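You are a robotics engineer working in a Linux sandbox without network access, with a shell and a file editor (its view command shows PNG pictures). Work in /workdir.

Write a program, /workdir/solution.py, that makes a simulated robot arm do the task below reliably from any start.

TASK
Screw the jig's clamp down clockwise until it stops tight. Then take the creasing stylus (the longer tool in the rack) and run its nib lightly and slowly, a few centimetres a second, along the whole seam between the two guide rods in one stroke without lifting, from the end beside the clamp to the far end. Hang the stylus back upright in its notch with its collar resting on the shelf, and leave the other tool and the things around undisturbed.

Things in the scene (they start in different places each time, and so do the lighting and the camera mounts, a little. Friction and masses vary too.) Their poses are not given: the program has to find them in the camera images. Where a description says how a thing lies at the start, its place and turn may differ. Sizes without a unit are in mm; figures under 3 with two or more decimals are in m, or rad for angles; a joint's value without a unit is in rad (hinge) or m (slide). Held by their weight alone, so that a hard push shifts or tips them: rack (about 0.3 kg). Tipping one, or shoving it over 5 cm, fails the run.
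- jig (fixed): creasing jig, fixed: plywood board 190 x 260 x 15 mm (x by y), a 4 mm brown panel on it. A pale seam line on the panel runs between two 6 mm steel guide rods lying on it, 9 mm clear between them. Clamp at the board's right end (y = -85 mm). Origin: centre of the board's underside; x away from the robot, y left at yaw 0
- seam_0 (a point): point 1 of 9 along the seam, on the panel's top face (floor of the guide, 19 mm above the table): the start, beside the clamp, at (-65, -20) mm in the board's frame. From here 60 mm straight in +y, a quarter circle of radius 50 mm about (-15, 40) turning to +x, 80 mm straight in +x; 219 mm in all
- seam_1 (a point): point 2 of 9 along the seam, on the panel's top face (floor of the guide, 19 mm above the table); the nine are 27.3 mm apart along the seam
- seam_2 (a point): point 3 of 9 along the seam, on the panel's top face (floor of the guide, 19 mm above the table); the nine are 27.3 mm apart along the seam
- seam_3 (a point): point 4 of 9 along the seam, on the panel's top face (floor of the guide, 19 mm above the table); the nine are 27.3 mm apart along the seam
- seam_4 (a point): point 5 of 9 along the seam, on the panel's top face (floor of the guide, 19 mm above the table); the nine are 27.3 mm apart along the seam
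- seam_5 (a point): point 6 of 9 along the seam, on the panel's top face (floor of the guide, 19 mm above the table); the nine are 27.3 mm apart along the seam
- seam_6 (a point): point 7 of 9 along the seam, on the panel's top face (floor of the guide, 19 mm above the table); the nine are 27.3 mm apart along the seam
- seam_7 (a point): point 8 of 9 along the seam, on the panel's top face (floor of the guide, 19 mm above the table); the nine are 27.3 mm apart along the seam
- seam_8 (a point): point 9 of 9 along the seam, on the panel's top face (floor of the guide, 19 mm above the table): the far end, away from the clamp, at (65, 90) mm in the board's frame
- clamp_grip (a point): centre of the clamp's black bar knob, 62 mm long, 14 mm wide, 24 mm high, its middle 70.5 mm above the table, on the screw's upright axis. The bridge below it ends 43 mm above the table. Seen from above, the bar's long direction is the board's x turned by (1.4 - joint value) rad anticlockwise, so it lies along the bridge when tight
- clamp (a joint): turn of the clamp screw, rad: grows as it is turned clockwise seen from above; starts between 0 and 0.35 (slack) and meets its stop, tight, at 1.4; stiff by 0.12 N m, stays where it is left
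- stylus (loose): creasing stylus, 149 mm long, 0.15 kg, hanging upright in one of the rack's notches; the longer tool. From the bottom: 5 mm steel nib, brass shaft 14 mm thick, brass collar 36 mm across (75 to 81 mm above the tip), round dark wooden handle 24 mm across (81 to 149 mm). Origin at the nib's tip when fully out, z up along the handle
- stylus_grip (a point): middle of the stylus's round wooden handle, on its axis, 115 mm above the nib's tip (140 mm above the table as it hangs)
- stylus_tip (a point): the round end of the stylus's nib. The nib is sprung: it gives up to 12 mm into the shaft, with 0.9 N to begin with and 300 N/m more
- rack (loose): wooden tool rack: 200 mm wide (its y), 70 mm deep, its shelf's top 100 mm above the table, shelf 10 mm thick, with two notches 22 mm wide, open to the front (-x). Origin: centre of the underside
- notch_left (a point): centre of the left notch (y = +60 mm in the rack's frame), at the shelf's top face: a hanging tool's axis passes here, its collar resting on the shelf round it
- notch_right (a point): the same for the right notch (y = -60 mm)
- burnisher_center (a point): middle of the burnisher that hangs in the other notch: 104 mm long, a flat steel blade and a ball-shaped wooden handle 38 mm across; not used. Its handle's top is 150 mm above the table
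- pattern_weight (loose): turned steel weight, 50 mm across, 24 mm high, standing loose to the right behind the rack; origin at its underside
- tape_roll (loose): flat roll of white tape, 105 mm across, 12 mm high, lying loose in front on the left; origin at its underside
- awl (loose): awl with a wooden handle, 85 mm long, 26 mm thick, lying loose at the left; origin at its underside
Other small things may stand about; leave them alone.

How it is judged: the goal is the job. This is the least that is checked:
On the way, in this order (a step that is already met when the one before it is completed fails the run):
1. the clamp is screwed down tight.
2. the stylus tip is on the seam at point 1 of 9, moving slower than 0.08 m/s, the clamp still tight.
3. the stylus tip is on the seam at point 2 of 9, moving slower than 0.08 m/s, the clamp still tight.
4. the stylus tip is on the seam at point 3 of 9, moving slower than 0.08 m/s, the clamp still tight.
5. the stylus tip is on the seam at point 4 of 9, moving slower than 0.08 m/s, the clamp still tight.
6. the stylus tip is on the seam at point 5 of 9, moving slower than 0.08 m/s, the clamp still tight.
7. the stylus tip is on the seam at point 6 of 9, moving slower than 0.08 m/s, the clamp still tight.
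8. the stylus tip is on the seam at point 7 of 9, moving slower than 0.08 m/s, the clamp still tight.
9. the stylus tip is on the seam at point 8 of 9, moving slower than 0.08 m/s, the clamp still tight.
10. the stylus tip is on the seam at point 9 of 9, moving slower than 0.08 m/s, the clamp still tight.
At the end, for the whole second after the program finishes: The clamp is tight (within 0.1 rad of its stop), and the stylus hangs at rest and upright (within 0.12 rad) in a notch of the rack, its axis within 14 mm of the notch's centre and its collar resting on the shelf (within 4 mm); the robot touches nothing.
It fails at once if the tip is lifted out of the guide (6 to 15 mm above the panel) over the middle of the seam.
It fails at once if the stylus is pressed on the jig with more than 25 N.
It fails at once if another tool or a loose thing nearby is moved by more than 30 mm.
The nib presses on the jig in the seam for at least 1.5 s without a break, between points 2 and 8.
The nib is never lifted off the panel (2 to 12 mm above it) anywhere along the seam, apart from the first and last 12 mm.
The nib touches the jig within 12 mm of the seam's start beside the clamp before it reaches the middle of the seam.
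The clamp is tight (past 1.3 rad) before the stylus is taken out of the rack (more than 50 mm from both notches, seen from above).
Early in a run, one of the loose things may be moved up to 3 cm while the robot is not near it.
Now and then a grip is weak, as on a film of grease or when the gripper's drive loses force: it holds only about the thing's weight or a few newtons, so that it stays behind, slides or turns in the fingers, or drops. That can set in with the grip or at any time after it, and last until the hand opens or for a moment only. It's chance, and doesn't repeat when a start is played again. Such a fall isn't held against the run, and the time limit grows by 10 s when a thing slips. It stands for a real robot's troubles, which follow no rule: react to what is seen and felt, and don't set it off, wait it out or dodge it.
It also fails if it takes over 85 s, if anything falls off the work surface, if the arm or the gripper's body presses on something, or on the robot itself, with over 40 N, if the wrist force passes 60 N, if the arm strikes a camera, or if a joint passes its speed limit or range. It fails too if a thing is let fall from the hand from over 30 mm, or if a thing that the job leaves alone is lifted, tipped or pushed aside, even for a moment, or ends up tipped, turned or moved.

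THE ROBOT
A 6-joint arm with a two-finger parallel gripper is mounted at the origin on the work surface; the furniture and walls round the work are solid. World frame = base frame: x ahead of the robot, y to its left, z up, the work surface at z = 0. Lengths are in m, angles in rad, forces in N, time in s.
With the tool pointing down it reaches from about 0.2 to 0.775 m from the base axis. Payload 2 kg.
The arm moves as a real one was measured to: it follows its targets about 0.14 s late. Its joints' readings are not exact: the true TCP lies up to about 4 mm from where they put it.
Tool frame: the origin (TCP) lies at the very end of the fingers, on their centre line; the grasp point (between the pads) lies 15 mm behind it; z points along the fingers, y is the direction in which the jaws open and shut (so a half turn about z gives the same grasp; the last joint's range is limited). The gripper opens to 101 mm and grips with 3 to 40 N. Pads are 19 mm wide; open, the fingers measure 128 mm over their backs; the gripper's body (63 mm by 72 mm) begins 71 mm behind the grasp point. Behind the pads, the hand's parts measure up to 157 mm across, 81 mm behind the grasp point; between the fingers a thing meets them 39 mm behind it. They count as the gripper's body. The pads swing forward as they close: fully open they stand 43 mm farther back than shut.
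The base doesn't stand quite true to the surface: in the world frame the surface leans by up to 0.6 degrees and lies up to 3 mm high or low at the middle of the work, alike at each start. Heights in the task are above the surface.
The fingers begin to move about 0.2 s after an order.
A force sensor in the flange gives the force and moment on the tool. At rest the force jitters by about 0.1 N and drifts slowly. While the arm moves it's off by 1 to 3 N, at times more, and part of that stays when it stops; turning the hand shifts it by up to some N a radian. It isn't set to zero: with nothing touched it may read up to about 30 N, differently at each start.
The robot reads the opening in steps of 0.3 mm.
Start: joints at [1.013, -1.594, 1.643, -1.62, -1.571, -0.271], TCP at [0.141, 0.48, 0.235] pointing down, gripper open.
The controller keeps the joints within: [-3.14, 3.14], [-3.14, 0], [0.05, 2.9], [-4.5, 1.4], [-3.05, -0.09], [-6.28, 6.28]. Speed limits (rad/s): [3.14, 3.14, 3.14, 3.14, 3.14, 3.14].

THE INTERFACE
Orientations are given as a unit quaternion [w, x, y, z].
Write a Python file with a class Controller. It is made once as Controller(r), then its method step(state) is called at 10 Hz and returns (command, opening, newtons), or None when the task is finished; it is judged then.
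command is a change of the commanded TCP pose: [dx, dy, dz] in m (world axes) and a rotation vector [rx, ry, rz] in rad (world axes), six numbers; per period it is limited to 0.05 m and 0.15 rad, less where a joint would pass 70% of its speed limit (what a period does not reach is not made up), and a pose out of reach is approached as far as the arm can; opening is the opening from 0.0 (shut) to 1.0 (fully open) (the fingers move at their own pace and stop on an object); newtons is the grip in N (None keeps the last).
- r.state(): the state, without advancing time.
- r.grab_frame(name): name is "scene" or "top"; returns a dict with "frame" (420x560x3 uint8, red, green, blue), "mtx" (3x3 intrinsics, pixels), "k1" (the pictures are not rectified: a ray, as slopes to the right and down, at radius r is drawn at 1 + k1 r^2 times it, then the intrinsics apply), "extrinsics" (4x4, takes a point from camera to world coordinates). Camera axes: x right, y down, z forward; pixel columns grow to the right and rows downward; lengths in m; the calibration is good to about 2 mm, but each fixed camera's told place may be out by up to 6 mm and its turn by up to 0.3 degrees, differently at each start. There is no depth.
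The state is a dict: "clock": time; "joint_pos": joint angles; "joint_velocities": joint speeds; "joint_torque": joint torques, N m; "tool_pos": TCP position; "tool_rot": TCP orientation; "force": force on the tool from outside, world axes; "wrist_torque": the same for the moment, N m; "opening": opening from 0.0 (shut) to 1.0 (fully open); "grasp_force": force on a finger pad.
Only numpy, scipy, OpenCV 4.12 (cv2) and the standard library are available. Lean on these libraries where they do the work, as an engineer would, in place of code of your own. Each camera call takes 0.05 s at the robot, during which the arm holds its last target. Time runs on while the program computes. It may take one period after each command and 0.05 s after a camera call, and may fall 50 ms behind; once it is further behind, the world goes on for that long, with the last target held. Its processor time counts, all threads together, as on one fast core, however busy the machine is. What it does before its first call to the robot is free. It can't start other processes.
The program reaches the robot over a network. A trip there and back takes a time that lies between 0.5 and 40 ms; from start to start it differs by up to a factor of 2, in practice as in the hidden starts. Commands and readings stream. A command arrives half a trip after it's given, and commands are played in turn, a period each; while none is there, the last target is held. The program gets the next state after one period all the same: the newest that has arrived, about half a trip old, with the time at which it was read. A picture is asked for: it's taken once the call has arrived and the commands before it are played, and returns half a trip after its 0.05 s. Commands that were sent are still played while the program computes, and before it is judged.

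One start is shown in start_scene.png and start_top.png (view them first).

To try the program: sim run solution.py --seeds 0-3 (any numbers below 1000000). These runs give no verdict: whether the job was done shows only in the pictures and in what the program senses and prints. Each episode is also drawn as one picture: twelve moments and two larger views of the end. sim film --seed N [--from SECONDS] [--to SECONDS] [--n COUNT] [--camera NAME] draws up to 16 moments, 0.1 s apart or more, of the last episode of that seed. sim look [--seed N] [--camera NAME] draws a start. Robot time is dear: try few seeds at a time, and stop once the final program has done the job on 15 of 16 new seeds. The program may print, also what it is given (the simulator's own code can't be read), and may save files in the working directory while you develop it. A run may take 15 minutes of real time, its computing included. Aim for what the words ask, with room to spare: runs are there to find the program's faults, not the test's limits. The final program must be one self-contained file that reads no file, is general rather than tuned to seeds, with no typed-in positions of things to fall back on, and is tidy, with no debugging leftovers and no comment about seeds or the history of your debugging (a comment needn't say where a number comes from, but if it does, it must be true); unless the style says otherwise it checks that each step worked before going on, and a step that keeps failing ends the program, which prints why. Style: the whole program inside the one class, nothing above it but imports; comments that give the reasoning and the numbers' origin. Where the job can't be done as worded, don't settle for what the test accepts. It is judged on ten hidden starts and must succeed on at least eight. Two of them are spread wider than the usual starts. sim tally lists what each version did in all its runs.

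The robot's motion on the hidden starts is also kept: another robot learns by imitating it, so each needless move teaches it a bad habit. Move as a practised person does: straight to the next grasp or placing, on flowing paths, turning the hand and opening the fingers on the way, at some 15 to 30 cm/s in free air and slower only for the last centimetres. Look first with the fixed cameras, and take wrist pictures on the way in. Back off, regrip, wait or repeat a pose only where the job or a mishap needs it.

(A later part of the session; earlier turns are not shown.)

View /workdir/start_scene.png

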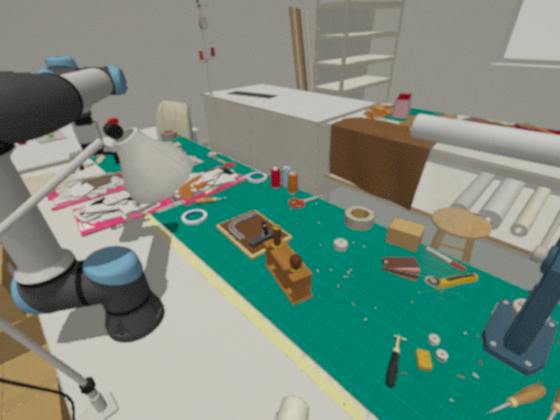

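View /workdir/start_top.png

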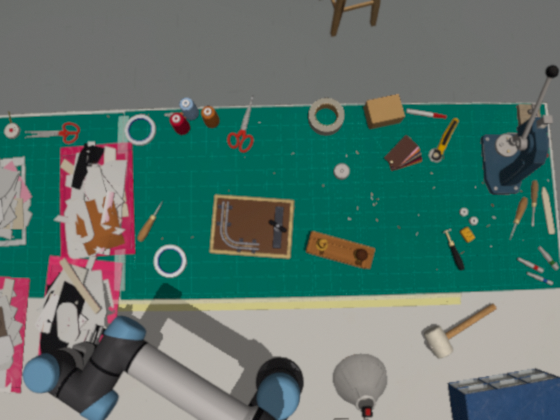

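```bash
cd /workdir && cat -n solution.py | sed -n 1,420p
```

```bash
cd /workdir && cat -n solution.py | sed -n '420,$p'
```

```bash
cd /workdir && cat wrap.py; sim tally
```

```text
     1	import cv2
     2	import numpy as np
     3	from scipy.ndimage import uniform_filter1d
     4	from scipy.spatial.transform import Rotation
     5	
     6	
     7	class Controller:
     8	    """Tightens the jig's clamp, creases the seam with the stylus and hangs the stylus back.
     9	
    10	    The cameras' calibration is too coarse for a guide with 2 mm of play, so they supply the
    11	    layout, and the clamp's screw, felt while it is turned, ties that layout to the arm.
    12	
    13	    The job is a generator that yields once per control period. A hand pose is
    14	    [x, y, z, heading, tilt]: the TCP, the direction of the tool's x axis seen from above (the
    15	    jaws close across it), and how far the wrist leans over in that direction.
    16	    A thing's pose on the table is [x, y, yaw]. Units are m, rad, N and s.
    17	    """
    18	
    19	    class Failure(Exception):
    20	        """The job cannot be finished."""
    21	
    22	    class Mishap(Failure):
    23	        """The handling of the stylus went wrong in a way that a new attempt may mend."""
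    24	
    25	    DT = 0.1
    26	
    27	    # From the task's description.
    28	    SEAM_LENGTH = 0.14 + 0.025 * np.pi
    29	    PANEL_Z = 0.019
    30	    HANGING_NIB_Z = 0.025
    31	    NIB_PRELOAD, NIB_RATE = 0.9, 300.0
    32	
    33	    # TCP on the knob in the board's frame: on the bar's upper two thirds, because a round hub
    34	    # under the bar is wider than the bar and would spin between the pads.
    35	    KNOB = (0.0, -0.085, 0.067)
    36	    # The pads cross the stylus's axis this far above the nib, and the TCP lies GRIP_DEPTH beyond.
    37	    # That leaves 8 mm between the handle's top and the palm of an upright hand.
    38	    GRIP_HEIGHT, GRIP_DEPTH = 0.123, 0.020
    39	    # This load takes up 5 mm of the nib's 12 mm travel, leaving room for height errors either way.
    40	    PRESS = 2.4
    41	    # The stroke starts and ends this far outside the seam; the rods run on for about 9 mm.
    42	    OVERRUN = 0.002
    43	
    44	    # Keep-out zone of the work cell, as spheres [x, y, z, radius]: the shade of the lamp that is
    45	    # clamped to the bench beside the arm's base, triangulated from both cameras.
    46	    LAMP = np.array([[0.053, -0.186, 0.580, 0.016], [0.065, -0.186, 0.558, 0.024],
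    47	                     [0.078, -0.185, 0.528, 0.038], [0.090, -0.184, 0.500, 0.052],
    48	                     [0.098, -0.183, 0.482, 0.060]])
    49	    # The UR5e's published DH rows (d, a, alpha), which match this arm's readings to 1 mm.
    50	    DH = [(0.1625, 0, np.pi / 2), (0, -0.425, 0), (0, -0.3922, 0),
    51	          (0.1333, 0, np.pi / 2), (0.0997, 0, -np.pi / 2), (0.0996, 0, 0)]
    52	    # Point masses at the origins of DH frames, and gravity's reaction in the slightly leaning
    53	    # base frame, both fitted to the joint torques of the resting arm (0.04 N m residual).
    54	    MASSES = {2: 5.486, 3: 2.787, 5: 0.628, 6: 1.817}
    55	    UP = np.array([0.059, 0.039, 9.81])
    56	
    57	    # Typical RGB of the models' parts; only a prior, each fit estimates its own.
    58	    COLOURS = dict(mat=(0, 120, 100), edge=(150, 130, 80), board=(200, 170, 115), panel=(115, 80, 55),
    59	                   rod=(160, 160, 165), flank=(50, 50, 52), bridge=(80, 80, 85), steel=(150, 150, 150),
    60	                   knob=(30, 28, 28), foot=(140, 95, 50), inside=(100, 68, 36), wall=(100, 68, 36),
    61	                   shelf=(160, 105, 55), notch=(105, 70, 38), collar=(175, 145, 50), ball=(80, 48, 30),
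    62	                   handle=(55, 38, 25), cap=(190, 155, 60))
    63	    # The stylus as drums (from, to, radius) along its axis. The nib's length and the brass cap
    64	    # are read off the pictures.
    65	    STYLUS = dict(nib=(0, 0.023, 0.0025), shaft=(0.023, 0.075, 0.007), collar=(0.075, 0.081, 0.018),
    66	                  handle=(0.081, 0.145, 0.012), cap=(0.145, 0.149, 0.013))
    67	
    68	    def __init__(self, r):
    69	        cv2.setNumThreads(1)
    70	        self.r = r
    71	        self.state = None
    72	        self.pose = None  # the commanded hand pose
    73	        self.opening, self.newtons = 1.0, 10.0
    74	        self.creased = False
    75	        self.jig_parts = self.build_jig()
    76	        self.job = self.run()
    77	
    78	    def step(self, state):
    79	        self.state = state
    80	        if self.pose is None:
    81	            self.pose = self.measured_pose()
    82	        before = self.pose.copy()
    83	        try:
    84	            next(self.job)
    85	        except StopIteration:
    86	            return None
    87	        except self.Failure as why:
    88	            print(f"Gave up: {why}.")
    89	            return None
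    90	        turn = self.orientation(self.pose) * self.orientation(before).inv()
    91	        return np.r_[self.pose[:3] - before[:3], turn.as_rotvec()], self.opening, self.newtons
    92	
    93	    def report(self, what):
    94	        print(f"{self.state['clock']:.1f} s: {what}.")
    95	
    96	    # ------------------------------------------------------------------ the job
    97	
    98	    def run(self):
    99	        self.home = self.pose.copy()
   100	        self.survey()
   101	        yield from self.tighten_clamp()
   102	        self.locate_rack()
   103	        place = "rack"
   104	        for _ in range(5):
   105	            try:
   106	                if place == "rack":
   107	                    lift = yield from self.take_from_rack()
   108	                elif place == "table":
   109	                    lift = yield from self.take_from_table()
   110	                else:
   111	                    lift = self.lifted(self.travel_z - self.grip[1])
   112	                yield from self.carry_to_seam(lift, place)
   113	                # A grip that is almost gone is not trusted with the stroke: hang up and grip afresh.
   114	                if not self.creased and self.grip_will_last():
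   115	                    yield from self.touch_down()
   116	                    yield from self.stroke()
   117	                yield from self.hang_stylus()
   118	                place = "rack"
   119	            except self.Mishap as what:
   120	                self.report(what)
   121	                place = yield from self.take_stock()
   122	            if self.creased and place == "rack":
   123	                return
   124	        raise self.Failure("five attempts with the stylus went wrong")
   125	
   126	    def survey(self):
   127	        """Finds the jig, the knob's angle, the rack and the stylus's notch in both cameras."""
   128	        top, scene = self.r.grab_frame("top"), self.r.grab_frame("scene")
   129	        self.first_top, self.first_scene = top, scene
   130	        jig = self.find_slab(top, "jig", 0.19, 0.26, 0.015)
   131	        rack = self.find_slab(top, "rack", 0.07, 0.2, 0.1)
   132	        # From above the stylus shows a brass cap, the burnisher a dark wooden ball.
   133	        tops = [self.rectify(top, self.place(rack, [0, y, 0]), 0.009, 0.009, 0.16, 0.003) for y in (0.06, -0.06)]
   134	        left, right = (np.median(patch[..., 1] - patch[..., 2]) for patch in tops)
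   135	        self.notch_y = 0.06 if left > right else -0.06
   136	        # The bar starts 1.05 to 1.4 rad from the board's x.
   137	        self.jig_top = self.fit(top, self.jig_model, [*jig, 1.22], [0.001, 0.001, 0.01, 0.05])
   138	        self.rack_top = self.fit(top, self.rack_model, rack, [0.001, 0.001, 0.01], search=6)
   139	        self.jig_scene = self.fit(scene, self.jig_model, self.jig_top, [0.0015, 0.0015, 0.01, 0.05], search=8)
   140	        self.rack_scene = self.fit(scene, self.rack_model, self.rack_top, [0.0015, 0.0015, 0.01], search=10)
   141	        self.hung_cap = self.cap_yellowness(scene)
   142	        # The cameras' errors are independent, so their mean is the best aim until the knob is felt.
   143	        self.jig = np.r_[(self.jig_top[:2] + self.jig_scene[:2]) / 2, self.jig_top[2]]
   144	
   145	    def tighten_clamp(self):
   146	        tight = self.jig[2]
   147	        grasp = np.r_[self.place(self.jig, self.KNOB), tight + self.jig_top[3], 0]
   148	        self.opening = 0.48
   149	        yield from self.glide([self.raised(grasp, 0.075), grasp], end_speed=0.04)
   150	        trace = []
   151	        for _ in range(4):
   152	            yield from self.grip_knob()
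   153	            at_stop = yield from self.turn_knob(tight, trace)
   154	            self.opening = 0.5
   155	            if at_stop:
   156	                break
   157	            self.report("the knob slipped in the fingers")
   158	            # A 14 mm bar that has prised the 19 mm pads apart lies askew between them by this much.
   159	            askew = np.arctan(max(self.width() - 0.013, 0) / 0.019)
   160	            yield from self.wait(3)
   161	            yield from self.glide([np.r_[self.pose[:2], grasp[2], max(self.pose[3] + askew, tight), 0]], end_speed=0.04)
   162	        else:
   163	            raise self.Failure("the clamp would not turn to its stop")
   164	        # At every angle the jaws' mid-plane held the screw's axis, so the planes cross in it.
   165	        trace = np.array(trace)
   166	        normals = np.c_[-np.sin(trace[:, 3]), np.cos(trace[:, 3])]
   167	        self.jig[:2] += np.linalg.lstsq(normals, ((trace[:, :2] - grasp[:2]) * normals).sum(1), rcond=0.05)[0]
   168	        yield
   169	
   170	    def grip_knob(self):
   171	        """Closes softly, lets the first finger to touch pull the hand onto the bar, then grips."""
   172	        self.opening, self.newtons = 0.0, 6.0
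   173	        yield from self.wait(3)
   174	        for k in range(20):
   175	            self.give_way()
   176	            if self.width() < 0.017 or k > 12:
   177	                self.newtons = 25.0
   178	            if self.state["grasp_force"] > 15 and self.width() < 0.016:
   179	                return
   180	            yield
   181	
   182	    def turn_knob(self, tight, trace):
   183	        """Turns clockwise, adding the hand's poses to `trace`; tells whether the stop was felt."""
   184	        turn = 0.0
   185	        while self.pose[3] > tight - 0.25:
   186	            # An off-centre grip drags the hand round the screw: turn no faster than it can give way.
   187	            strain = np.linalg.norm(self.state["tool_pos"] - self.pose[:3])
   188	            self.give_way()
   189	            turn = min(turn + 0.04, max(0.13 - 100 * strain, 0.04),
   190	                       np.clip(0.4 * (self.pose[3] - tight + 0.04), 0.02, 0.1))
   191	            self.pose[3] -= turn
   192	            yield
   193	            if self.width() < 0.008:
   194	                raise self.Failure("the fingers missed the clamp's knob")
   195	            if self.width() > 0.017:
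   196	                return False
   197	            trace.append(self.measured_pose())
   198	            # Four times the screw's stiffness, with the bar along the bridge, is the stop.
   199	            if self.state["joint_torque"][5] > 0.5 and trace[-1][3] < tight + 0.05:
   200	                return True
   201	        return False
   202	
   203	    def locate_rack(self):
   204	        """Places the rack in the arm's frame, allowing for its having been moved since the survey.
   205	
   206	        The top camera gives the better position, but the arm hides the rack from it by now, so
   207	        the scene camera supplies the change. Returns that camera's picture.
   208	        """
   209	        scene = self.r.grab_frame("scene")
   210	        now = self.fit(scene, self.rack_model, self.rack_scene, [0.0015, 0.0015, 0.01], search=16)
   211	        moved = now - self.rack_scene
   212	        if np.hypot(*moved[:2]) + 0.06 * abs(moved[2]) > 0.003:  # less is the fit's own scatter
   213	            self.report("the rack has been moved")
   214	            self.rack_top, self.rack_scene = self.rack_top + moved, now
   215	        self.rack = self.rack_top + np.r_[self.jig[:2] - self.jig_top[:2], 0]
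   216	        self.hanging = self.place(self.rack, [0, self.notch_y, self.HANGING_NIB_Z])
   217	        return scene
   218	
   219	    def take_from_rack(self):
   220	        """Grips the hanging stylus and returns the pose that lifts it out."""
   221	        self.plan_hand(self.grips(range(0, 81, 10), self.GRIP_HEIGHT, self.GRIP_DEPTH),
   222	                       lambda: [*self.approach_rack(), self.above_notch()])
   223	        self.opening = 0.5
   224	        yield from self.glide(self.approach_rack(), end_speed=0.04)
   225	        yield from self.grip_stylus()
   226	        return self.above_notch()
   227	
   228	    def grip_stylus(self):
   229	        self.newtons = 40.0
   230	        for _ in range(3):
   231	            self.opening = 0.0
   232	            for _ in range(9):
   233	                yield
   234	                if self.width() < 0.018:
   235	                    raise self.Mishap("the fingers missed the stylus")
   236	                if self.state["grasp_force"] > 15 and self.width() < 0.028:
   237	                    yield
   238	                    return
   239	            self.report("the grip on the stylus is weak")
   240	            self.opening = 0.42
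   241	            yield from self.wait(4)
   242	        raise self.Mishap("the fingers get no firm grip")
   243	
   244	    def carry_to_seam(self, lift, taken_from):
   245	        """Brings the nib above the seam's start and checks there how the stylus sits in the hand."""
   246	        hover = self.seam_point(-self.OVERRUN)[0] + [0, 0, 0.028]
   247	        yield from self.carry([lift, *self.down_to_jig(hover)], end_speed=0.03)
   248	        for look in range(3):
   249	            yield
   250	            seen = self.spot_held_stylus()
   251	            yield
   252	            self.check_held()
   253	            if seen is None:
   254	                self.report("the stylus is hidden from the camera; going by feel")
   255	                return
   256	            # On a stylus that has not slipped, `up` scatters by 2.5 mm and `swing` by 0.03 rad.
   257	            sideways, up, swing = seen
   258	            if look or taken_from != "table":
   259	                up, swing = up * (abs(up) > 0.008), swing * (abs(swing) > 0.07)
   260	            if not look and taken_from == "rack":
   261	                # Off-centre between the pads means that it hung that far from where it was expected.
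   262	                off_centre = sideways + swing * (self.GRIP_HEIGHT - 0.055)
   263	                self.hanging += off_centre * self.horizontal(self.rack_heading)
   264	            c, s = np.cos(swing), np.sin(swing)
   265	            self.grip = np.array([[c, -s], [s, c]]) @ (self.grip + [sideways, up + 0.055]) - [0, 0.055]
   266	            self.tilt -= swing
   267	            if not up and not swing and abs(sideways) < 0.009:
   268	                return  # so small a shift is made up on the way down
   269	            self.report("the stylus sits differently in the fingers")
   270	            self.plan_hand([(self.tilt, self.grip)], lambda: [], [self.jig_heading])
   271	            yield from self.carry([self.holding(hover, self.jig_heading)], end_speed=0.03)
   272	        raise self.Mishap("the stylus keeps shifting in the fingers")
   273	
   274	    def grip_will_last(self):
   275	        """Whether the pads still press, and cross the handle at least 6 mm below its top."""
   276	        return self.state["grasp_force"] > 6 and self.GRIP_DEPTH * np.cos(self.tilt) - self.grip[1] < 0.143
   277	
   278	    def touch_down(self):
   279	        """Lowers the nib at 22 mm/s until its spring is felt, and settles it in the guide."""
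   280	        self.tare = self.nib_force()
   281	        start = self.holding(self.seam_point(-self.OVERRUN)[0], self.jig_heading)
   282	        readings = []
   283	        while True:
   284	            if self.pose[2] < start[2] - 0.022:
   285	                raise self.Mishap("the nib did not meet the panel")
   286	            self.pose[:2] += 0.6 * (start[:2] - self.pose[:2])
   287	            self.pose[2] -= 0.0022
   288	            yield
   289	            self.check_held()
   290	            # A moving arm's torques read off by up to 0.7 N, depending on its speed, so the zero is
   291	            # taken on the way, once the speed is steady and with the nib still clear of the rods.
   292	            readings.append(self.nib_force()[2])
   293	            if len(readings) > 6:
   294	                earlier, force = np.array(readings[-2:]) - np.median(readings[3:6])
   295	                if force > 1.2 and earlier > 0.4 or force > 3:
   296	                    break
   297	        # The torques trail the load by some 0.06 s, or 1.3 mm at this speed.
   298	        self.pose[2] = self.state["tool_pos"][2] + 0.0013 + min(force - self.PRESS, 2) / self.NIB_RATE
   299	        # At rest they are exact enough to tell the guide's floor from a rod's flank, which pushes
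   300	        # the nib aside. Nib and arm together yield about 1 mm per N that way.
   301	        across = self.horizontal(self.jig[2])
   302	        for _ in range(6):
   303	            yield from self.wait(3)
   304	            self.check_held()
   305	            force = self.nib_force() - self.tare
   306	            rub, excess = force @ across, force[2] - self.PRESS
   307	            if abs(rub) < 0.7 and abs(excess) < 1.0:
   308	                break
   309	            self.pose[:3] += across * np.clip(0.001 * rub, -0.002, 0.002)
   310	            self.pose[2] += np.clip(excess / self.NIB_RATE, -0.003, 0.003)
   311	        else:
   312	            if force[2] < 0.7:
   313	                raise self.Mishap("the nib does not bear on the panel")
   314	        # Where the panel was met tells how far the stylus has slid, which matters for hanging it up.
   315	        sunk = max(force[2] - self.NIB_PRELOAD, 0) / self.NIB_RATE
   316	        self.grip[1] = self.PANEL_Z + self.level_rise(start[:3] - self.hanging) - sunk - self.pose[2]
   317	
   318	    def stroke(self):
   319	        """Follows the seam at 35 mm/s; the felt force only trims the path when it is clearly off."""
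   320	        s, end, speed = -self.OVERRUN, self.SEAM_LENGTH + self.OVERRUN, 0.0
   321	        trim = np.zeros(3)
   322	        unloaded = 0
   323	        while s < end:
   324	            speed = min(speed + 0.007, 0.035, 0.008 + 3 * (end - s))
   325	            point, direction = self.seam_point(s)
   326	            s += speed * self.DT
   327	            advance = self.seam_point(s)[0] - point
   328	            advance[2] = self.level_rise(advance)
   329	            force = self.nib_force() - self.tare
   330	            across = self.horizontal(direction + np.pi / 2)
   331	            rub = force @ across
   332	            # The dead bands are a little wider than the error of the torques at this speed.
   333	            nudge = across * np.clip(0.0004 * (rub - np.clip(rub, -1.2, 1.2)), -0.0005, 0.0005)
   334	            nudge[2] = np.clip(0.001 * (force[2] - np.clip(force[2], self.PRESS - 0.8, self.PRESS + 0.9)), -0.001, 0.001)
   335	            # Bounded, so that the hand does not chase a stylus that is sliding in the fingers.
   336	            nudge = np.clip(trim + nudge, [-0.005, -0.005, -0.008], [0.005, 0.005, 0.012]) - trim
   337	            trim += nudge
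   338	            self.pose[:3] += advance + nudge
   339	            yield
   340	            self.check_held()
   341	            unloaded = unloaded + 1 if force[2] < 0.3 else 0
   342	            if unloaded > 12:
   343	                raise self.Failure("the nib has lost the panel")
   344	        self.creased = True
   345	        self.grip[1] -= trim[2]
   346	        yield
   347	
   348	    def hang_stylus(self):
   349	        """Lowers the stylus into its notch until the shelf takes the collar, and lets go."""
   350	        seat = self.holding(self.hanging, self.rack_heading)
   351	        rise = self.down_to_jig(self.pose[:3] + self.nib_offset(self.pose[3]))[0]
   352	        yield from self.carry([rise, self.above_notch(), self.raised(seat, 0.02)], end_speed=0.03)
   353	        if not (yield from self.set_down(seat[2], beyond=0.02)):
   354	            raise self.Mishap("the collar did not meet the shelf")
   355	        self.opening = 0.5
   356	        yield from self.wait(4)
   357	        if self.creased:
   358	            yield from self.glide([self.raised(self.pose, 0.07)], end_speed=0.05)
   359	            if not self.stylus_hangs(self.r.grab_frame("scene")):
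   360	                raise self.Mishap("the stylus is not in its notch")
   361	
   362	    # ------------------------------------------------------------------ mishaps
   363	
   364	    def check_held(self):
   365	        if self.width() < 0.018:
   366	            raise self.Mishap("the stylus has left the fingers")
   367	
   368	    def take_stock(self):
   369	        """Tells where the stylus is after a mishap: in the "hand", in the "rack" or on the "table"."""
   370	        yield from self.wait(2)
   371	        if self.opening == 0 and 0.018 < self.width() < 0.028:
   372	            return "hand"
   373	        self.opening = 0.5
   374	        yield from self.wait(3)
   375	        yield from self.glide([self.lifted(0.21)], end_speed=0.08)
   376	        return "rack" if self.stylus_hangs(self.locate_rack()) else "table"
   377	
   378	    def take_from_table(self):
   379	        """Picks up the fallen stylus and returns the pose that lifts it clear.
   380	
   381	        The hand leans towards the handle's end, so that turning it about the jaws' axis leaves
   382	        the stylus upright in the same kind of grip as it gets in the rack.
   383	        """
   384	        # From its first pose the arm hides nothing and casts the same shadows as in the first picture.
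   385	        yield from self.glide([self.lifted(0.24), self.home], end_speed=0.08)
   386	        yield
   387	        nib, direction, slope = self.spot_fallen_stylus()
   388	        for _ in range(6):
   389	            yield from self.wait(3)
   390	            before = np.r_[nib, direction]
   391	            nib, direction, slope = self.spot_fallen_stylus()
   392	            if np.linalg.norm((np.r_[nib, direction] - before) * [1, 1, 0, 0.1]) < 0.005:
   393	                break
   394	        else:
   395	            raise self.Failure("the fallen stylus keeps rolling")
   396	        # Only the pads' ends can reach round a handle that lies on the table.
   397	        height, depth = 0.117, 0.008
   398	        middle = nib + height * (np.cos(slope) * self.horizontal(direction) + [0, 0, np.sin(slope)])
   399	        heading = (direction + 2.4 + np.pi) % (2 * np.pi) - 2.4  # the turn nearest to those used later
   400	
   401	        def pick():
   402	            pose = np.r_[middle, heading, self.tilt - np.pi / 2 + slope]
   403	            pose[:3] += self.orientation(pose).apply([0, 0, depth])
   404	            return [np.r_[pose[:2], 0.22, pose[3:]], pose]
   405	
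   406	        self.plan_hand(self.grips([60, 70, 50, 80, 40], height, depth), lambda: [self.pose, *pick(), pick()[0]])
   407	        above, grasp = pick()
   408	        self.opening = 0.42
   409	        yield from self.glide([above, self.raised(grasp, 0.015)], end_speed=0.03)
   410	        self.grip, planned = np.zeros(2), self.grip
   411	        if (yield from self.set_down(grasp[2], beyond=0.002)):
   412	            self.pose[2] += 0.004  # room for the pads, which swing forward as they close
   413	        self.grip = planned
   414	        yield from self.grip_stylus()
   415	        return above
   416	
   417	    # ------------------------------------------------------------------ planning
   418	
   419	    @staticmethod
   420	    def grips(degrees, height, depth):
```

```text
   420	    def grips(degrees, height, depth):
   421	        """Pairs of the hand's tilt, stylus upright, and the nib's place [along heading, up] from the TCP."""
   422	        return [(tilt, np.array([depth * np.sin(tilt), depth * np.cos(tilt) - height])) for tilt in np.radians(degrees)]
   423	
   424	    def nib_offset(self, heading):
   425	        return self.grip[0] * self.horizontal(heading) + [0, 0, self.grip[1]]
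   426	
   427	    def holding(self, nib, heading):
   428	        """The hand pose that holds the stylus upright with its nib at `nib`."""
   429	        return np.r_[nib - self.nib_offset(heading), heading, self.tilt]
   430	
   431	    def approach_rack(self):
   432	        grasp = self.holding(self.hanging, self.rack_heading)
   433	        if np.linalg.norm((self.pose - grasp)[:2]) < 0.015:
   434	            return [grasp]
   435	        return [self.lifted(0.2), self.raised(grasp, 0.09), grasp]
   436	
   437	    def seam_ends(self):
   438	        return [self.seam_point(s)[0] for s in (0, self.SEAM_LENGTH)]
   439	
   440	    def travel_height(self):
   441	        """The carried nib's height: over the 100 mm shelf, and the 150 mm burnisher if that is in the way."""
   442	        burnisher = self.place(self.rack, [0, -self.notch_y, 0])
   443	        ways = np.linspace(self.hanging, self.seam_ends(), 30)
   444	        return 0.18 if np.linalg.norm((ways - burnisher)[..., :2], axis=2).min() < 0.06 else 0.15
   445	
   446	    def above_notch(self):
   447	        return self.holding(np.r_[self.hanging[:2], self.travel_z], self.rack_heading)
   448	
   449	    def down_to_jig(self, nib):
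   450	        return [self.holding(np.r_[nib[:2], self.travel_z - 0.02], self.jig_heading),
   451	                self.holding(nib, self.jig_heading)]
   452	
   453	    def plan_hand(self, grips, way_to_grip, jig_headings=None):
   454	        """Chooses the grip and the hand's headings at the rack and at the jig.
   455	
   456	        With the hand upright, the forearm strikes the lamp at most places of the rack; leaning the
   457	        wrist away turns the base less far. Of `grips`, the first with room to spare on the whole
   458	        route is taken, else the one with most; way_to_grip() gives the route's first corners.
   459	
   460	        At the jig the jaws' axis lies along the board's diagonal. The one direction in which the
   461	        stylus can swing in the pads then always points at a rod, which keeps the nib from trailing
   462	        without any turning of the hand, and the scene camera sees such a swing side-on.
   463	        """
   464	        if jig_headings is None:
   465	            jig_headings = self.jig[2] + np.array([-0.25, 0.75]) * np.pi
   466	        self.travel_z = self.travel_height()
   467	        best = None
   468	        for self.tilt, self.grip in grips:
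   469	            for self.jig_heading in jig_headings:
   470	                there, back = (self.down_to_jig(end) for end in self.seam_ends())
   471	                for self.rack_heading in np.arange(-0.2, 1.5, 0.1) if self.tilt else [self.jig_heading]:
   472	                    seat = self.holding(self.hanging, self.rack_heading)
   473	                    corners = np.array([*way_to_grip(), *there, *back[::-1], self.above_notch(), seat])
   474	                    poses = np.linspace(corners[:-1], corners[1:], 7).reshape(-1, 5)
   475	                    room = min(self.arm_room(poses), self.hand_room(seat))
   476	                    turning = abs(self.rack_heading - self.jig_heading) + abs(self.rack_heading - self.pose[3])
   477	                    cost = 1000 * max(-room, 0) + turning + 100 * (room < 0)
   478	                    if best is None or cost < best[0]:
   479	                        best = (cost, room, self.tilt, self.grip, self.rack_heading, self.jig_heading)
   480	            if best[1] >= 0:
   481	                break
   482	        _, self.room, self.tilt, self.grip, self.rack_heading, self.jig_heading = best
   483	        if self.room < -0.025:  # the margins are used up
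   484	            raise self.Failure("the arm cannot handle the stylus there without striking something")
   485	
   486	    def hand_room(self, seat):
   487	        """Gap between the burnisher's ball and boxes round the knuckles and the body, less a 20 mm margin."""
   488	        ball = self.place(self.rack, [0, -self.notch_y, 0.131])
   489	        local = self.orientation(seat).apply(ball - seat[:3], inverse=True)
   490	        outside = np.abs(local - [[0, 0, -0.09], [0, 0, -0.2]]) - [[0.025, 0.079, 0.035], [0.038, 0.038, 0.115]]
   491	        return np.linalg.norm(np.maximum(outside, 0), axis=1).min() - 0.019 - 0.02
   492	
   493	    def arm_room(self, poses):
   494	        """Least room to spare over `poses`: from the lamp, full stretch, the base and a straight wrist."""
   495	        heading, tilt = poses[:, 3], poses[:, 4]
   496	        back = np.c_[np.sin(tilt) * np.cos(heading), np.sin(tilt) * np.sin(heading), np.cos(tilt)]
   497	        wrist = poses[:, :3] + 0.333 * back  # 0.233 to the flange, then the last DH link
   498	        radius = np.maximum(np.hypot(wrist[:, 0], wrist[:, 1]), 0.14)
   499	        base = np.arctan2(wrist[:, 1], wrist[:, 0]) - np.arcsin(0.1333 / radius)
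   500	        ahead = np.c_[np.cos(base), np.sin(base), 0 * base]
   501	        left = np.c_[-np.sin(base), np.cos(base), 0 * base]
   502	        link = np.cross(back, left)
   503	        bend = np.linalg.norm(link, axis=1)
   504	        forearm_end = wrist + 0.0997 * link / bend[:, None] - 0.1333 * left
   505	        out, up = (forearm_end * ahead).sum(1), forearm_end[:, 2] - 0.1625
   506	        span = np.hypot(out, up)
   507	        shoulder = np.arctan2(up, out) + np.arccos(np.minimum((span**2 + 0.425**2 - 0.3922**2) / (0.85 * span), 1))
   508	        elbow = 0.425 * np.cos(shoulder)[:, None] * ahead
   509	        elbow[:, 2] = 0.1625 + 0.425 * np.sin(shoulder)
   510	        # The forearm as a row of balls, thicker at the elbow.
   511	        share = np.linspace(0, 1, 17)[:, None, None]
   512	        centres = elbow + 0.007 * left + share * (forearm_end - elbow)
   513	        gaps = np.linalg.norm(centres[:, :, None] - self.LAMP[:, :3], axis=3) - self.LAMP[:, 3]
   514	        lamp = (gaps - np.where(share < 0.15, 0.058, 0.042)).min()
   515	        return min(lamp - 0.02, 0.795 - span.max(), radius.min() - 0.27, 0.1 * (bend.min() - 0.4))
   516	
   517	    # ------------------------------------------------------------------ moving and feeling
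   518	
   519	    @staticmethod
   520	    def orientation(pose):
   521	        return Rotation.from_euler("ZYX", [pose[3], pose[4], np.pi])
   522	
   523	    @staticmethod
   524	    def horizontal(angle):
   525	        return np.array([np.cos(angle), np.sin(angle), 0])
   526	
   527	    @staticmethod
   528	    def raised(pose, height):
   529	        return pose + [0, 0, height, 0, 0]
   530	
   531	    def lifted(self, z):
   532	        return self.raised(self.pose, max(z - self.pose[2], 0))
   533	
   534	    def measured_pose(self):
   535	        heading, tilt, _ = Rotation.from_quat(self.state["tool_rot"], scalar_first=True).as_euler("ZYX")
   536	        return np.r_[self.state["tool_pos"], heading, tilt]
   537	
   538	    def level_rise(self, way):
   539	        """Change of z along a level `way`: the bench is level, the arm's base is not quite."""
   540	        return -(way[:2] @ self.UP[:2]) / self.UP[2]
   541	
   542	    def width(self):
   543	        return 0.101 * self.state["opening"]
   544	
   545	    @staticmethod
   546	    def wait(periods):
   547	        for _ in range(periods):
   548	            yield
   549	
   550	    def give_way(self):
   551	        """Takes the load off the arm, which yields 0.1 to 0.2 mm per N, by aiming where it has been pushed."""
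   552	        self.pose[:3] = self.state["tool_pos"]
   553	
   554	    def glide(self, corners, end_speed, top_speed=0.28):
   555	        """Moves through the poses `corners` in one flowing motion, rounding each corner over 45 mm."""
   556	        corners = np.array([self.pose, *corners])
   557	        # Metres per radian. They keep turning under the 0.15 rad allowed per period, and the wrist's
   558	        # joints, which a change of heading drives up to tan(tilt) times as fast, under 2 rad/s.
   559	        scale = [1, 1, 1, max(0.22, 0.14 * np.tan(abs(corners[:, 4]).max())), 0.3]
   560	        along = np.r_[0, np.cumsum(np.linalg.norm(np.diff(corners, axis=0) * scale, axis=1) + 1e-9)]
   561	        count = int(along[-1] / 0.001) + 2
   562	        line = np.array([np.interp(np.linspace(0, along[-1], count), along, c) for c in corners.T]).T
   563	        half = min(45, count - 1)
   564	        padded = np.pad(line, ((half, half), (0, 0)), "reflect", reflect_type="odd")  # keeps the ends in place
   565	        line = uniform_filter1d(padded, 2 * half + 1, axis=0)[half:-half]
   566	        along = np.r_[0, np.cumsum(np.linalg.norm(np.diff(line, axis=0) * scale, axis=1))]
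   567	        s = speed = 0.0
   568	        while s < along[-1]:
   569	            speed = min(speed + 0.06, top_speed, end_speed + 3 * (along[-1] - s))
   570	            s += speed * self.DT
   571	            self.pose = np.array([np.interp(s, along, c) for c in line.T])
   572	            force = self.state["force"]
   573	            yield
   574	            # The sensor's zero wanders, but not by 12 N in a period. Letting go unloads it, hence
   575	            # the first periods are skipped.
   576	            if s > 0.04 and np.linalg.norm(self.state["force"] - force) > 12:
   577	                self.give_way()
   578	                self.pose[2] += 0.003
   579	                raise self.Mishap("the hand ran into something")
   580	
   581	    def carry(self, corners, end_speed):
   582	        for _ in self.glide(corners, end_speed, top_speed=0.26):
   583	            yield
   584	            self.check_held()
   585	
   586	    def set_down(self, expected_z, beyond):
   587	        """Descends, slowing to 10 mm/s at `expected_z`, until something bears; tells whether it did."""
   588	        while self.nib_force()[2] < 1.5:
   589	            if self.pose[2] < expected_z - beyond:
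   590	                return False
   591	            self.pose[2] -= np.clip(0.4 * (self.pose[2] - expected_z), 0.001, 0.003)
   592	            yield
   593	        self.pose[2] = self.state["tool_pos"][2]
   594	        return True
   595	
   596	    def nib_force(self):
   597	        """Force from outside at the nib, the stylus's weight included, from the joint torques.
   598	
   599	        They resolve about 0.2 N in slow, steady motion, where the flange sensor's error is as
   600	        large as the nib's whole load.
   601	        """
   602	        frames = [np.diag([-1.0, -1, 1, 1])]  # the DH base frame faces backwards
   603	        for q, (d, a, alpha) in zip(self.state["joint_pos"], self.DH):
   604	            c, s, ca, sa = np.cos(q), np.sin(q), np.cos(alpha), np.sin(alpha)
   605	            frames.append(frames[-1] @ [[c, -s * ca, s * sa, a * c], [s, c * ca, -c * sa, a * s],
   606	                                        [0, sa, ca, d], [0, 0, 0, 1]])
   607	        axes, origins = np.array(frames)[:, :3, 2], np.array(frames)[:, :3, 3]
   608	
   609	        def lever(point):
   610	            return np.cross(axes[:6], point - origins[:6])
   611	
   612	        weight = sum(mass * lever(origins[k]) @ self.UP * (np.arange(6) < k) for k, mass in self.MASSES.items())
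   613	        nib = self.state["tool_pos"] + self.nib_offset(self.pose[3])
   614	        trust = np.array([1, 1, 1, 4, 4, 1])  # the wrist's joints move little mass and read cleanest
   615	        return np.linalg.lstsq(lever(nib) * trust[:, None], (weight - self.state["joint_torque"]) * trust)[0]
   616	
   617	    # ------------------------------------------------------------------ shapes
   618	    # A model is a list of (colour name, corners of a convex solid), hindmost first. Sizes that the
   619	    # task does not give were measured in the pictures.
   620	
   621	    @staticmethod
   622	    def place(pose, points):
   623	        c, s = np.cos(pose[2]), np.sin(pose[2])
   624	        return np.asarray(points) @ np.array([[c, s, 0], [-s, c, 0], [0, 0, 1]]) + [pose[0], pose[1], 0]
   625	
   626	    @staticmethod
   627	    def box(x, y, half_x, half_y, *heights):
   628	        return np.array([[x + a * half_x, y + b * half_y, z] for a in (-1, 1) for b in (-1, 1) for z in heights])
   629	
   630	    @staticmethod
   631	    def drum(x, y, radius, *heights):
   632	        a = np.linspace(0, 2 * np.pi, 14, endpoint=False)
   633	        return np.vstack([np.c_[x + radius * np.cos(a), y + radius * np.sin(a), np.full(14, z)] for z in heights])
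   634	
   635	    def stylus_part(self, name):
   636	        low, high, radius = self.STYLUS[name]
   637	        return self.drum(0, 0, radius, low, high)
   638	
   639	    def seam_on_board(self, s):
   640	        """Point and direction of the seam, `s` from its start, in the board's frame."""
   641	        turned = np.clip((s - 0.06) / 0.05, 0, np.pi / 2)
   642	        x = -0.015 - 0.05 * np.cos(turned) + max(s - 0.06 - 0.025 * np.pi, 0)
   643	        y = 0.04 + 0.05 * np.sin(turned) + min(s - 0.06, 0)
   644	        return np.array([x, y, self.PANEL_Z]), np.pi / 2 - turned
   645	
   646	    def seam_point(self, s):
   647	        point, direction = self.seam_on_board(s)
   648	        return self.place(self.jig, point), direction + self.jig[2]
   649	
   650	    def build_jig(self):
   651	        box = self.box
   652	        parts = [("edge", box(0, 0, 0.095, 0.13, 0, 0.015)), ("board", box(0, 0, 0.095, 0.13, 0.015)),
   653	                 ("panel", box(0, 0, 0.083, 0.118, 0.015, 0.019))]
   654	        around = np.linspace(0, 2 * np.pi, 6, endpoint=False)[:, None]
   655	        for side in (-0.0075, 0.0075):
   656	            rings = []
   657	            for s in np.r_[-0.009, 0.06 + np.linspace(0, 0.025 * np.pi, 7), self.SEAM_LENGTH + 0.009]:
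   658	                point, direction = self.seam_on_board(s)
   659	                rings.append(point + (side + 0.003 * np.cos(around)) * self.horizontal(direction + np.pi / 2)
   660	                             + (1 + np.sin(around)) * [0, 0, 0.003])
   661	            parts += [("rod", np.vstack(pair)) for pair in zip(rings, rings[1:])]
   662	        return parts + [("flank", box(0, -0.085, 0.068, 0.012, 0.025, 0.043)),
   663	                        ("bridge", box(0, -0.085, 0.068, 0.012, 0.043)),
   664	                        ("steel", self.drum(0, -0.085, 0.009, 0.043, 0.058))]
   665	
   666	    def jig_model(self, v):
   667	        """The jig at pose v[:3] with the knob's bar turned v[3] from the board's x."""
   668	        bar = self.place((0, -0.085, v[3]), self.box(0, 0, 0.031, 0.007, 0.0585, 0.0825))
< truncated 4 characters >69	        parts = self.jig_parts + [("knob", bar), ("steel", self.drum(0, -0.085, 0.006, 0.083))]
   670	        return [(name, self.place(v, points)) for name, points in parts]
   671	
   672	    def rack_model(self, v):
   673	        """The rack at pose v with both tools hanging in it."""
   674	        box, drum, y = self.box, self.drum, self.notch_y
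   675	        ball = [drum(0, -y, 0.019 * np.cos(b), 0.131 + 0.019 * np.sin(b)) for b in np.linspace(-1.3, 1.3, 5)]
   676	        parts = [("wall", box(0, 0, 0.035, 0.1, 0, 0.006)), ("foot", box(0, 0, 0.035, 0.1, 0.006)),
   677	                 ("inside", box(0, 0, 0.031, 0.09, 0.006)), ("inside", box(0, 0.095, 0.029, 0.005, 0.006, 0.09)),
   678	                 ("wall", box(0, -0.095, 0.029, 0.005, 0.006, 0.09)), ("wall", box(0, 0, 0.035, 0.1, 0.09, 0.1)),
   679	                 ("shelf", box(0, 0, 0.035, 0.1, 0.1)),
   680	                 ("notch", box(-0.012, y, 0.023, 0.011, 0.1)), ("notch", box(-0.012, -y, 0.023, 0.011, 0.1)),
   681	                 ("collar", drum(0, -y, 0.018, 0.1, 0.106)), ("ball", np.vstack(ball))]
   682	        parts += [(name, self.stylus_part(name) + [0, y, self.HANGING_NIB_Z]) for name in ("collar", "handle", "cap")]
   683	        return [(name, self.place(v, points)) for name, points in parts]
   684	
   685	    # ------------------------------------------------------------------ seeing
   686	
   687	    @staticmethod
   688	    def project(view, points):
   689	        local = (points - view["extrinsics"][:3, 3]) @ view["extrinsics"][:3, :3]
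   690	        slopes = local[..., :2] / local[..., 2:]
   691	        slopes = slopes * (1 + view["k1"] * (slopes**2).sum(-1, keepdims=True))
   692	        return slopes * np.diag(view["mtx"])[:2] + view["mtx"][:2, 2]
   693	
   694	    def rectify(self, view, centre, half_x, half_y, z, cell):
   695	        """The picture as a map of the plane at height z: columns along x, rows along y."""
   696	        x, y = np.meshgrid(np.arange(-half_x, half_x + cell / 2, cell), np.arange(-half_y, half_y + cell / 2, cell))
   697	        pixels = self.project(view, np.dstack([x + centre[0], y + centre[1], np.full_like(x, z)]))
   698	        return cv2.remap(view["frame"], pixels.astype(np.float32), None, cv2.INTER_LINEAR).astype(np.float32)
   699	
   700	    def map_bench(self, view, z, cell):
   701	        """A map of the bench within the arm's reach, and the place of its first cell."""
   702	        return self.rectify(view, (0.52, -0.06), 0.32, 0.56, z, cell), np.array([0.2, -0.62])
   703	
   704	    @staticmethod
   705	    def patch(view, centre, size):
   706	        return cv2.getRectSubPix(view["frame"], tuple(size), tuple(centre), patchType=cv2.CV_32F)
   707	
   708	    @staticmethod
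   709	    def yellowness(picture):
   710	        """About 0.25 for brass and under 0.16 for the mat, wood and steel, in light or in shadow."""
   711	        return (picture[..., 1] - picture[..., 2]) / (picture.sum(-1) + 30)
   712	
   713	    def new_brass(self, picture, earlier):
   714	        """Roughly the share of each pixel that brass covers now and did not before."""
   715	        behind = self.yellowness(earlier)
   716	        return np.clip((self.yellowness(picture) - behind) / np.maximum(0.27 - behind, 0.1), 0, 0.8)
   717	
   718	    def find_slab(self, top, name, depth, width, z):
   719	        """Rough pose of the rectangle of this size that is most wooden inside and least round its rim."""
   720	        cell = 0.004
   721	        picture, origin = self.map_bench(top, z, cell)
   722	        red, blue = picture[..., 0], picture[..., 2]
   723	        wood = np.clip(((red - blue) / (red + blue + 10) + 0.1) / 0.25, 0, 1)
   724	        x, y = np.meshgrid(*[np.arange(-45, 46) * cell] * 2)
   725	        found = []
   726	        for yaw in np.arange(-0.9, 0.91, 0.06):
   727	            outside = np.maximum(abs(x * np.cos(yaw) + y * np.sin(yaw)) - depth / 2,
   728	                                 abs(y * np.cos(yaw) - x * np.sin(yaw)) - width / 2)
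   729	            inner, rim = outside < 0, (outside > 0) & (outside < 0.02)
   730	            kernel = (inner / inner.sum() - rim / rim.sum()).astype(np.float32)
   731	            _, score, _, at = cv2.minMaxLoc(cv2.filter2D(wood, -1, kernel, borderType=cv2.BORDER_CONSTANT))
   732	            found.append((score, *(origin + cell * np.array(at)), yaw))
   733	        score, *pose = max(found)
   734	        if score < 0.58:  # jig and rack scored over 0.75 in sample pictures, anything else 0.56 at most
   735	            raise self.Failure(f"the {name} is not to be seen")
   736	        return np.array(pose)
   737	
   738	    def fit(self, view, model, v, steps, search=0):
   739	        """Refines the parameters v until the drawn model matches the picture, to a fraction of a pixel.
   740	
   741	        Robust Gauss-Newton with differences over `steps`, the parts' colours being solved for in
   742	        each round. With `search`, the model is first slid up to that many pixels to its best match.
   743	        """
   744	        v, steps = np.array(v, float), np.array(steps)
   745	        parts = model(v)
   746	        names = ["mat", *dict.fromkeys(name for name, _ in parts)]
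   747	        usual = np.array([self.COLOURS[name] for name in names], float)
   748	        cuts = np.cumsum([len(points) for _, points in parts])[:-1]
   749	        # Shadows only scale the mat's colour, so differences along it count for little.
   750	        mat = (usual[0] / np.linalg.norm(usual[0])).astype(np.float32)
   751	        unshade = np.eye(3, dtype=np.float32) - 0.8 * np.outer(mat, mat)
   752	
   753	        def outline(v):
   754	            return self.project(view, np.vstack([points for _, points in model(v)]))
   755	
   756	        def window(v):
   757	            pixels = outline(v)
   758	            return pixels.min(0).astype(int) - 5, np.ptp(pixels, axis=0).astype(int) + 12
   759	
   760	        def labels(v):
   761	            canvas = np.zeros(4 * size[::-1], np.uint8)  # drawn four times finer than the picture
   762	            fine = np.round(((outline(v) - corner + 0.5) * 4 - 0.5) * 16).astype(np.int32)
   763	            for (name, _), points in zip(parts, np.split(fine, cuts)):
   764	                cv2.fillConvexPoly(canvas, cv2.convexHull(points), names.index(name), shift=4)
   765	            return canvas
   766	
   767	        def soften(fine):
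   768	            coarse = cv2.resize(fine, tuple(size), interpolation=cv2.INTER_AREA)
   769	            return cv2.GaussianBlur(coarse.astype(np.float32), (0, 0), 0.9)  # the blur that fits both cameras
   770	
   771	        def paint(canvas, colours):
   772	            table = np.zeros((256, 1, 3), np.uint8)
   773	            table[:len(names), 0] = np.clip(colours, 0, 255)
   774	            return soften(cv2.applyColorMap(canvas, table)) @ unshade
   775	
   776	        corner, size = window(v)
   777	        if search:
   778	            around = self.patch(view, corner + (size - 1) / 2, size + 2 * search) @ unshade
   779	            match = cv2.matchTemplate(around, paint(labels(v), usual), cv2.TM_CCOEFF_NORMED)
   780	            shift = np.array(cv2.minMaxLoc(match)[3]) - search
   781	            slopes = [(outline(v + d) - outline(v)).mean(0) for d in np.diag(steps)[:2]]
   782	            v[:2] += np.linalg.solve(np.transpose(slopes), shift) * steps[:2]
   783	            corner, size = window(v)
   784	        seen = self.patch(view, corner + (size - 1) / 2, size).reshape(-1, 3)
   785	        weight = np.ones(len(seen))
   786	        for _ in range(7):
   787	            canvas = labels(v)
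   788	            cover = np.stack([soften(cv2.compare(canvas, k, cv2.CMP_EQ)) / 255 for k in range(len(names))], -1)
   789	            near = cv2.dilate((cover[..., 0] < 0.9).astype(np.uint8), np.ones((7, 7))).ravel()
   790	            cover = cover.reshape(len(seen), -1)
   791	            weighted = cover.T * weight * near
   792	            colours = np.linalg.solve(weighted @ cover + 0.7 * np.eye(len(names)), weighted @ seen + 0.7 * usual)
   793	            error = seen @ unshade - paint(canvas, colours).reshape(-1, 3)
   794	            weight = 1 / (1 + (error**2).sum(1) / 30**2)
   795	            slopes = np.array([(paint(labels(v + d), colours) - paint(labels(v - d), colours)).ravel() / 2
   796	                               for d in np.diag(steps)])
   797	            weighted = slopes * np.repeat(weight * near, 3)
   798	            change = np.linalg.solve(weighted @ slopes.T + 50 * np.eye(len(v)), weighted @ error.ravel())
   799	            v += np.clip(1.3 * change, -4, 4) * steps  # reweighted steps fall short, so they are stretched
   800	            if abs(change).max() < 0.1:
   801	                break
   802	        return v
   803	
   804	    def cap_yellowness(self, scene):
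   805	        """The strongest yellow round the place where the hanging stylus has its cap."""
   806	        cap = self.project(scene, self.place(self.rack_scene, [0, self.notch_y, 0.173]))
   807	        return cv2.blur(self.yellowness(self.patch(scene, cap, (9, 9))), (3, 3)).max()
   808	
   809	    def stylus_hangs(self, scene):
   810	        return self.cap_yellowness(scene) > 0.75 * self.hung_cap  # an empty notch gives half at most
   811	
   812	    def spot_held_stylus(self):
   813	        """Matches the brass shaft and collar in the scene camera, with the hand at rest over the jig.
   814	
   815	        Returns how far the point 55 mm above the nib lies from its expected place, along the
   816	        hand's heading and upwards, and how far the handle leans that way; None if it is not seen.
   817	        """
   818	        scene = self.r.grab_frame("scene")
   819	        along = self.horizontal(self.pose[3])
   820	        # The camera errs here as it does for the jig just below.
   821	        middle = self.pose[:3] + self.nib_offset(self.pose[3]) + np.r_[self.jig_scene[:2] - self.jig[:2], 0.055]
   822	        centre = self.project(scene, middle)
   823	        brass = self.new_brass(self.patch(scene, centre, (61, 61)), self.patch(self.first_scene, centre, (61, 61)))
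   824	        brass = cv2.resize(brass, None, fx=4, fy=4, interpolation=cv2.INTER_CUBIC)
   825	        parts = [(name != "handle", self.stylus_part(name) - [0, 0, 0.055]) for name in ("shaft", "collar", "handle")]
   826	        found = []
   827	        for swing in np.arange(-0.5, 0.51, 0.025):
   828	            turn = Rotation.from_rotvec(swing * np.cross([0, 0, 1], along))
   829	            shape = np.zeros((121, 81), np.uint8)
   830	            for is_brass, points in parts:
   831	                pixels = (self.project(scene, middle + turn.apply(points)) - centre) * 4 + [40, 60]
   832	                cv2.fillConvexPoly(shape, cv2.convexHull(np.round(16 * pixels).astype(np.int32)), int(is_brass), shift=4)
   833	            shape = cv2.GaussianBlur(shape.astype(np.float32), (0, 0), 4)
   834	            _, score, _, at = cv2.minMaxLoc(cv2.matchTemplate(brass, shape, cv2.TM_CCOEFF_NORMED))
   835	            found.append((score, swing, *at))
   836	        score, swing, *at = max(found)
   837	        if score < 0.65:  # a stylus in plain view scored over 0.78 in sample pictures
   838	            return None
   839	        shift = (np.array(at) + [40, 60] - (len(brass) - 1) / 2) / 4
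   840	        slopes = (self.project(scene, middle + 0.01 * np.array([along, [0, 0, 1]])) - centre) / 0.01
   841	        sideways, up = np.linalg.solve(slopes.T, shift)
   842	        return sideways, up - 0.009, swing  # the match reads 9 mm high on a stylus that has not slipped
   843	
   844	    def spot_fallen_stylus(self):
   845	        """Finds the lying stylus from above: its nib, the direction to its handle, and its slope."""
   846	        cell, plane = 0.0025, 0.025
   847	        top = self.r.grab_frame("top")
   848	        (now, origin), (before, _) = (self.map_bench(view, plane, cell) for view in (top, self.first_top))
   849	        brass = self.new_brass(now, before)
   850	        changed = np.clip((np.linalg.norm(now - before, axis=2) - 10) / 40, 0, 1)
   851	        x, y = np.meshgrid(*[np.arange(-36, 37) * cell] * 2)
   852	
   853	        def best_match(directions, rows, cols):
   854	            found = []
   855	            for direction in directions:
   856	                along = x * np.cos(direction) + y * np.sin(direction) + 0.075
   857	                off = abs(y * np.cos(direction) - x * np.sin(direction))
   858	                inside = {name: (along > low) & (along <= high) & (off < radius)
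   859	                          for name, (low, high, radius) in self.STYLUS.items()}
   860	                shapes = inside["shaft"] | inside["collar"] | inside["cap"], np.any(list(inside.values()), 0)
   861	                match = sum(cv2.matchTemplate(seen[rows, cols], cv2.GaussianBlur(shape.astype(np.float32), (0, 0), 1.2),
   862	                                              cv2.TM_CCOEFF_NORMED) for seen, shape in zip((brass, changed), shapes))
   863	                _, score, _, at = cv2.minMaxLoc(match)
   864	                found.append((score / 2, direction, at[0] + cols.start, at[1] + rows.start))
   865	            return max(found)
   866	
   867	        _, direction, col, row = best_match(np.arange(0, 2 * np.pi, 0.2), slice(0, None), slice(0, None))
   868	        score, direction, col, row = best_match(direction + np.arange(-0.2, 0.2, 0.02),
   869	                                                slice(max(row - 4, 0), row + 77), slice(max(col - 4, 0), col + 77))
   870	        if score < 0.45:
   871	            raise self.Failure("the fallen stylus is not to be seen")
   872	        middle = np.r_[origin + cell * (np.array([col, row]) + 36) + self.jig[:2] - self.jig_top[:2], 0]
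   873	        # It rests on table and jig in the way that puts its centre of mass, near the collar, lowest.
   874	        heights = np.array([h for low, high, _ in self.STYLUS.values() for h in np.linspace(low, high, 6)])
   875	        radii = np.repeat([radius for _, _, radius in self.STYLUS.values()], 6)
   876	        points = middle + (heights[:, None] - 0.075) * self.horizontal(direction)
   877	        bx, by, _ = self.place((0, 0, -self.jig[2]), points - np.r_[self.jig[:2], 0]).T
   878	        ground = np.select([(abs(bx) < 0.068) & (abs(by + 0.085) < 0.012), (abs(bx) < 0.083) & (abs(by) < 0.118),
   879	                            (abs(bx) < 0.095) & (abs(by) < 0.13)], [0.043, self.PANEL_Z, 0.015])
   880	        mass_at = 0.085
   881	        level, slope = min(((ground + radii - np.sin(a) * (heights - mass_at)).max(), a)
   882	                           for a in np.arange(-0.6, 0.6, 0.01))
   883	        nib = middle - 0.075 * self.horizontal(direction) + [0, 0, level - np.sin(slope) * mass_at]
   884	        return nib, direction, slope
```

```text

import pickle,time
Base=Controller
np.set_printoptions(precision=3,suppress=True,linewidth=200)
class Controller(Base):
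    PROBE=False
    def __init__(s,r):
        s.log=[];s.frames=[];s.tag='';s.name=None
        class R:
            def grab_frame(_,n):
                f=r.grab_frame(n);s.frames.append((s.tag,n,f,dict(s.state),s.pose.copy(),s.attrs()));return f
            def state(_):return r.state()
        super().__init__(R())
    def attrs(s):return {k:np.copy(v) for k,v in vars(s).items() if isinstance(v,(np.ndarray,float,int))}
    def step(s,st):
        g=s.job;t=[]
        while g is not None and hasattr(g,'gi_code'):t.append(g.gi_code.co_name);g=g.gi_yieldfrom
        s.tag='/'.join(x[:9] for x in t[1:])
        s.state=st
        if s.pose is not None:
            s.log.append(dict(st,pose=s.pose.copy(),tag=s.tag,nib=s.nib_force() if hasattr(s,'grip') else np.zeros(3)))
        out=super().step(st)
        if s.name is None:s.name='/workdir/logs/%d_%d.pk'%(time.time(),s.jig_top[0]*1e4);print(s.name[14:],s.jig_top,s.rack_top,s.notch_y)
        if out is None or len(s.log)%10==0:pickle.dump((s.log,[],s.attrs()) if out is not None else (s.log,s.frames,s.attrs()),open(s.name,'wb'))
        return out
    def plan_hand(s,*a):
        super().plan_hand(*a);print('plan t%.1f tilt %.0f rack %.2f jig %.2f room %.0f'%(s.state['clock'],np.degrees(s.tilt),s.rack_heading,s.jig_heading,s.room*1000),'knob-top',(s.jig-s.jig_top[:3])[:2]*1000)
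    def spot_held_stylus(s):
        r=super().spot_held_stylus();print('held',r and np.array(r)*[1e3,1e3,1]);return r
    def spot_fallen_stylus(s):
        r=super().spot_fallen_stylus();print('fallen',r);return r
    def stylus_hangs(s,v):
        print('cap %.2f/%.2f'%(s.cap_yellowness(v),s.hung_cap));return super().stylus_hangs(v)
    def set_down(s,z,beyond):
        r=yield from super().set_down(z,beyond);print('set down',r,'%.1f'%((s.pose[2]-z)*1e3));return r
    def probe(s,d):
        n=np.array([-np.sin(d),np.cos(d)]);q=s.pose.copy();w=[]
        for sg in(1,-1):
            for k in range(24):
                s.pose[:2]+=n*sg*.0006;yield
                if k>3 and -sg*(s.nib_force()-s.tare)[:2]@n>1.8 or sg*(s.pose-q)[:2]@n>.006:break
            w.append((s.state['tool_pos'][:2]-q[:2])@n)
        print('walls',np.array(w)*1000,'centre',np.mean(w)*1000)
        yield from s.glide([q],.01,.01)
    def stroke(s):
        print('contact tip z %.1f'%((s.pose[2]+s.grip[1])*1000),s.nib_force()-s.tare,'tare',s.tare,'g %.1f'%s.state['grasp_force'])
        if s.PROBE:yield from s.probe(s.jig[2]+np.pi/2)
        k=len(s.log)
        yield from super().stroke()
        F=np.array([l['nib'] for l in s.log[k+3:-5]])-s.tare
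        print('end off',(s.pose[:3]+s.nib_offset(s.pose[3])-s.seam_point(s.SEAM_LENGTH)[0])*1000,'Fz %.1f..%.1f side %.1f'%(F[:,2].min(),F[:,2].max(),np.hypot(*F.T[:2]).max()))
    def run(s):
        try:yield from super().run()
        finally:
            s.r.grab_frame('scene');s.r.grab_frame('top')
            g=None;o=[]
            for l in s.log:
                if g is None or abs(l['grasp_force']-g)>3:g=l['grasp_force'];o.append('%.1f:%.0f/%.0f'%(l['clock'],g,l['opening']*101))
            print(' '.join(o))
version 1, grab.py: 2 runs, on seeds 0-1; peak wrist force 0 N, highest fall 0 mm, largest shift of a thing to be left alone 0 mm
version 2, grab.py: 22 runs, on seeds 2-23; peak wrist force 0 N, highest fall 0 mm, largest shift of a thing to be left alone 0 mm
version 3, exp1.py: 2 runs, on seeds 0-1; peak wrist force 24 N, highest fall 0 mm, largest shift of a thing to be left alone 0 mm
version 4, exp2.py: 3 runs, on seeds 2-4; peak wrist force 25 N, highest fall 0 mm, largest shift of a thing to be left alone 0 mm
version 5, dev.py: 4 runs, on seeds 3,5,9,14; peak wrist force 32 N, highest fall 0 mm, largest shift of a thing to be left alone 0 mm
version 6, dev.py: 8 runs, on seeds 100-107; peak wrist force 24 N, highest fall 0 mm, largest shift of a thing to be left alone 0 mm
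version 7, dev.py: 6 runs, on seeds 101,103,108-111; peak wrist force 32 N, highest fall 0 mm, largest shift of a thing to be left alone 0 mm
version 8, dev.py: 3 runs, on seeds 112-114; peak wrist force 18 N, highest fall 133 mm, largest shift of a thing to be left alone 4 mm
version 9, dev.py: 3 runs, on seeds 115-117; peak wrist force 19 N, highest fall 0 mm, largest shift of a thing to be left alone 2 mm
The program as it stands hasn't run.
```

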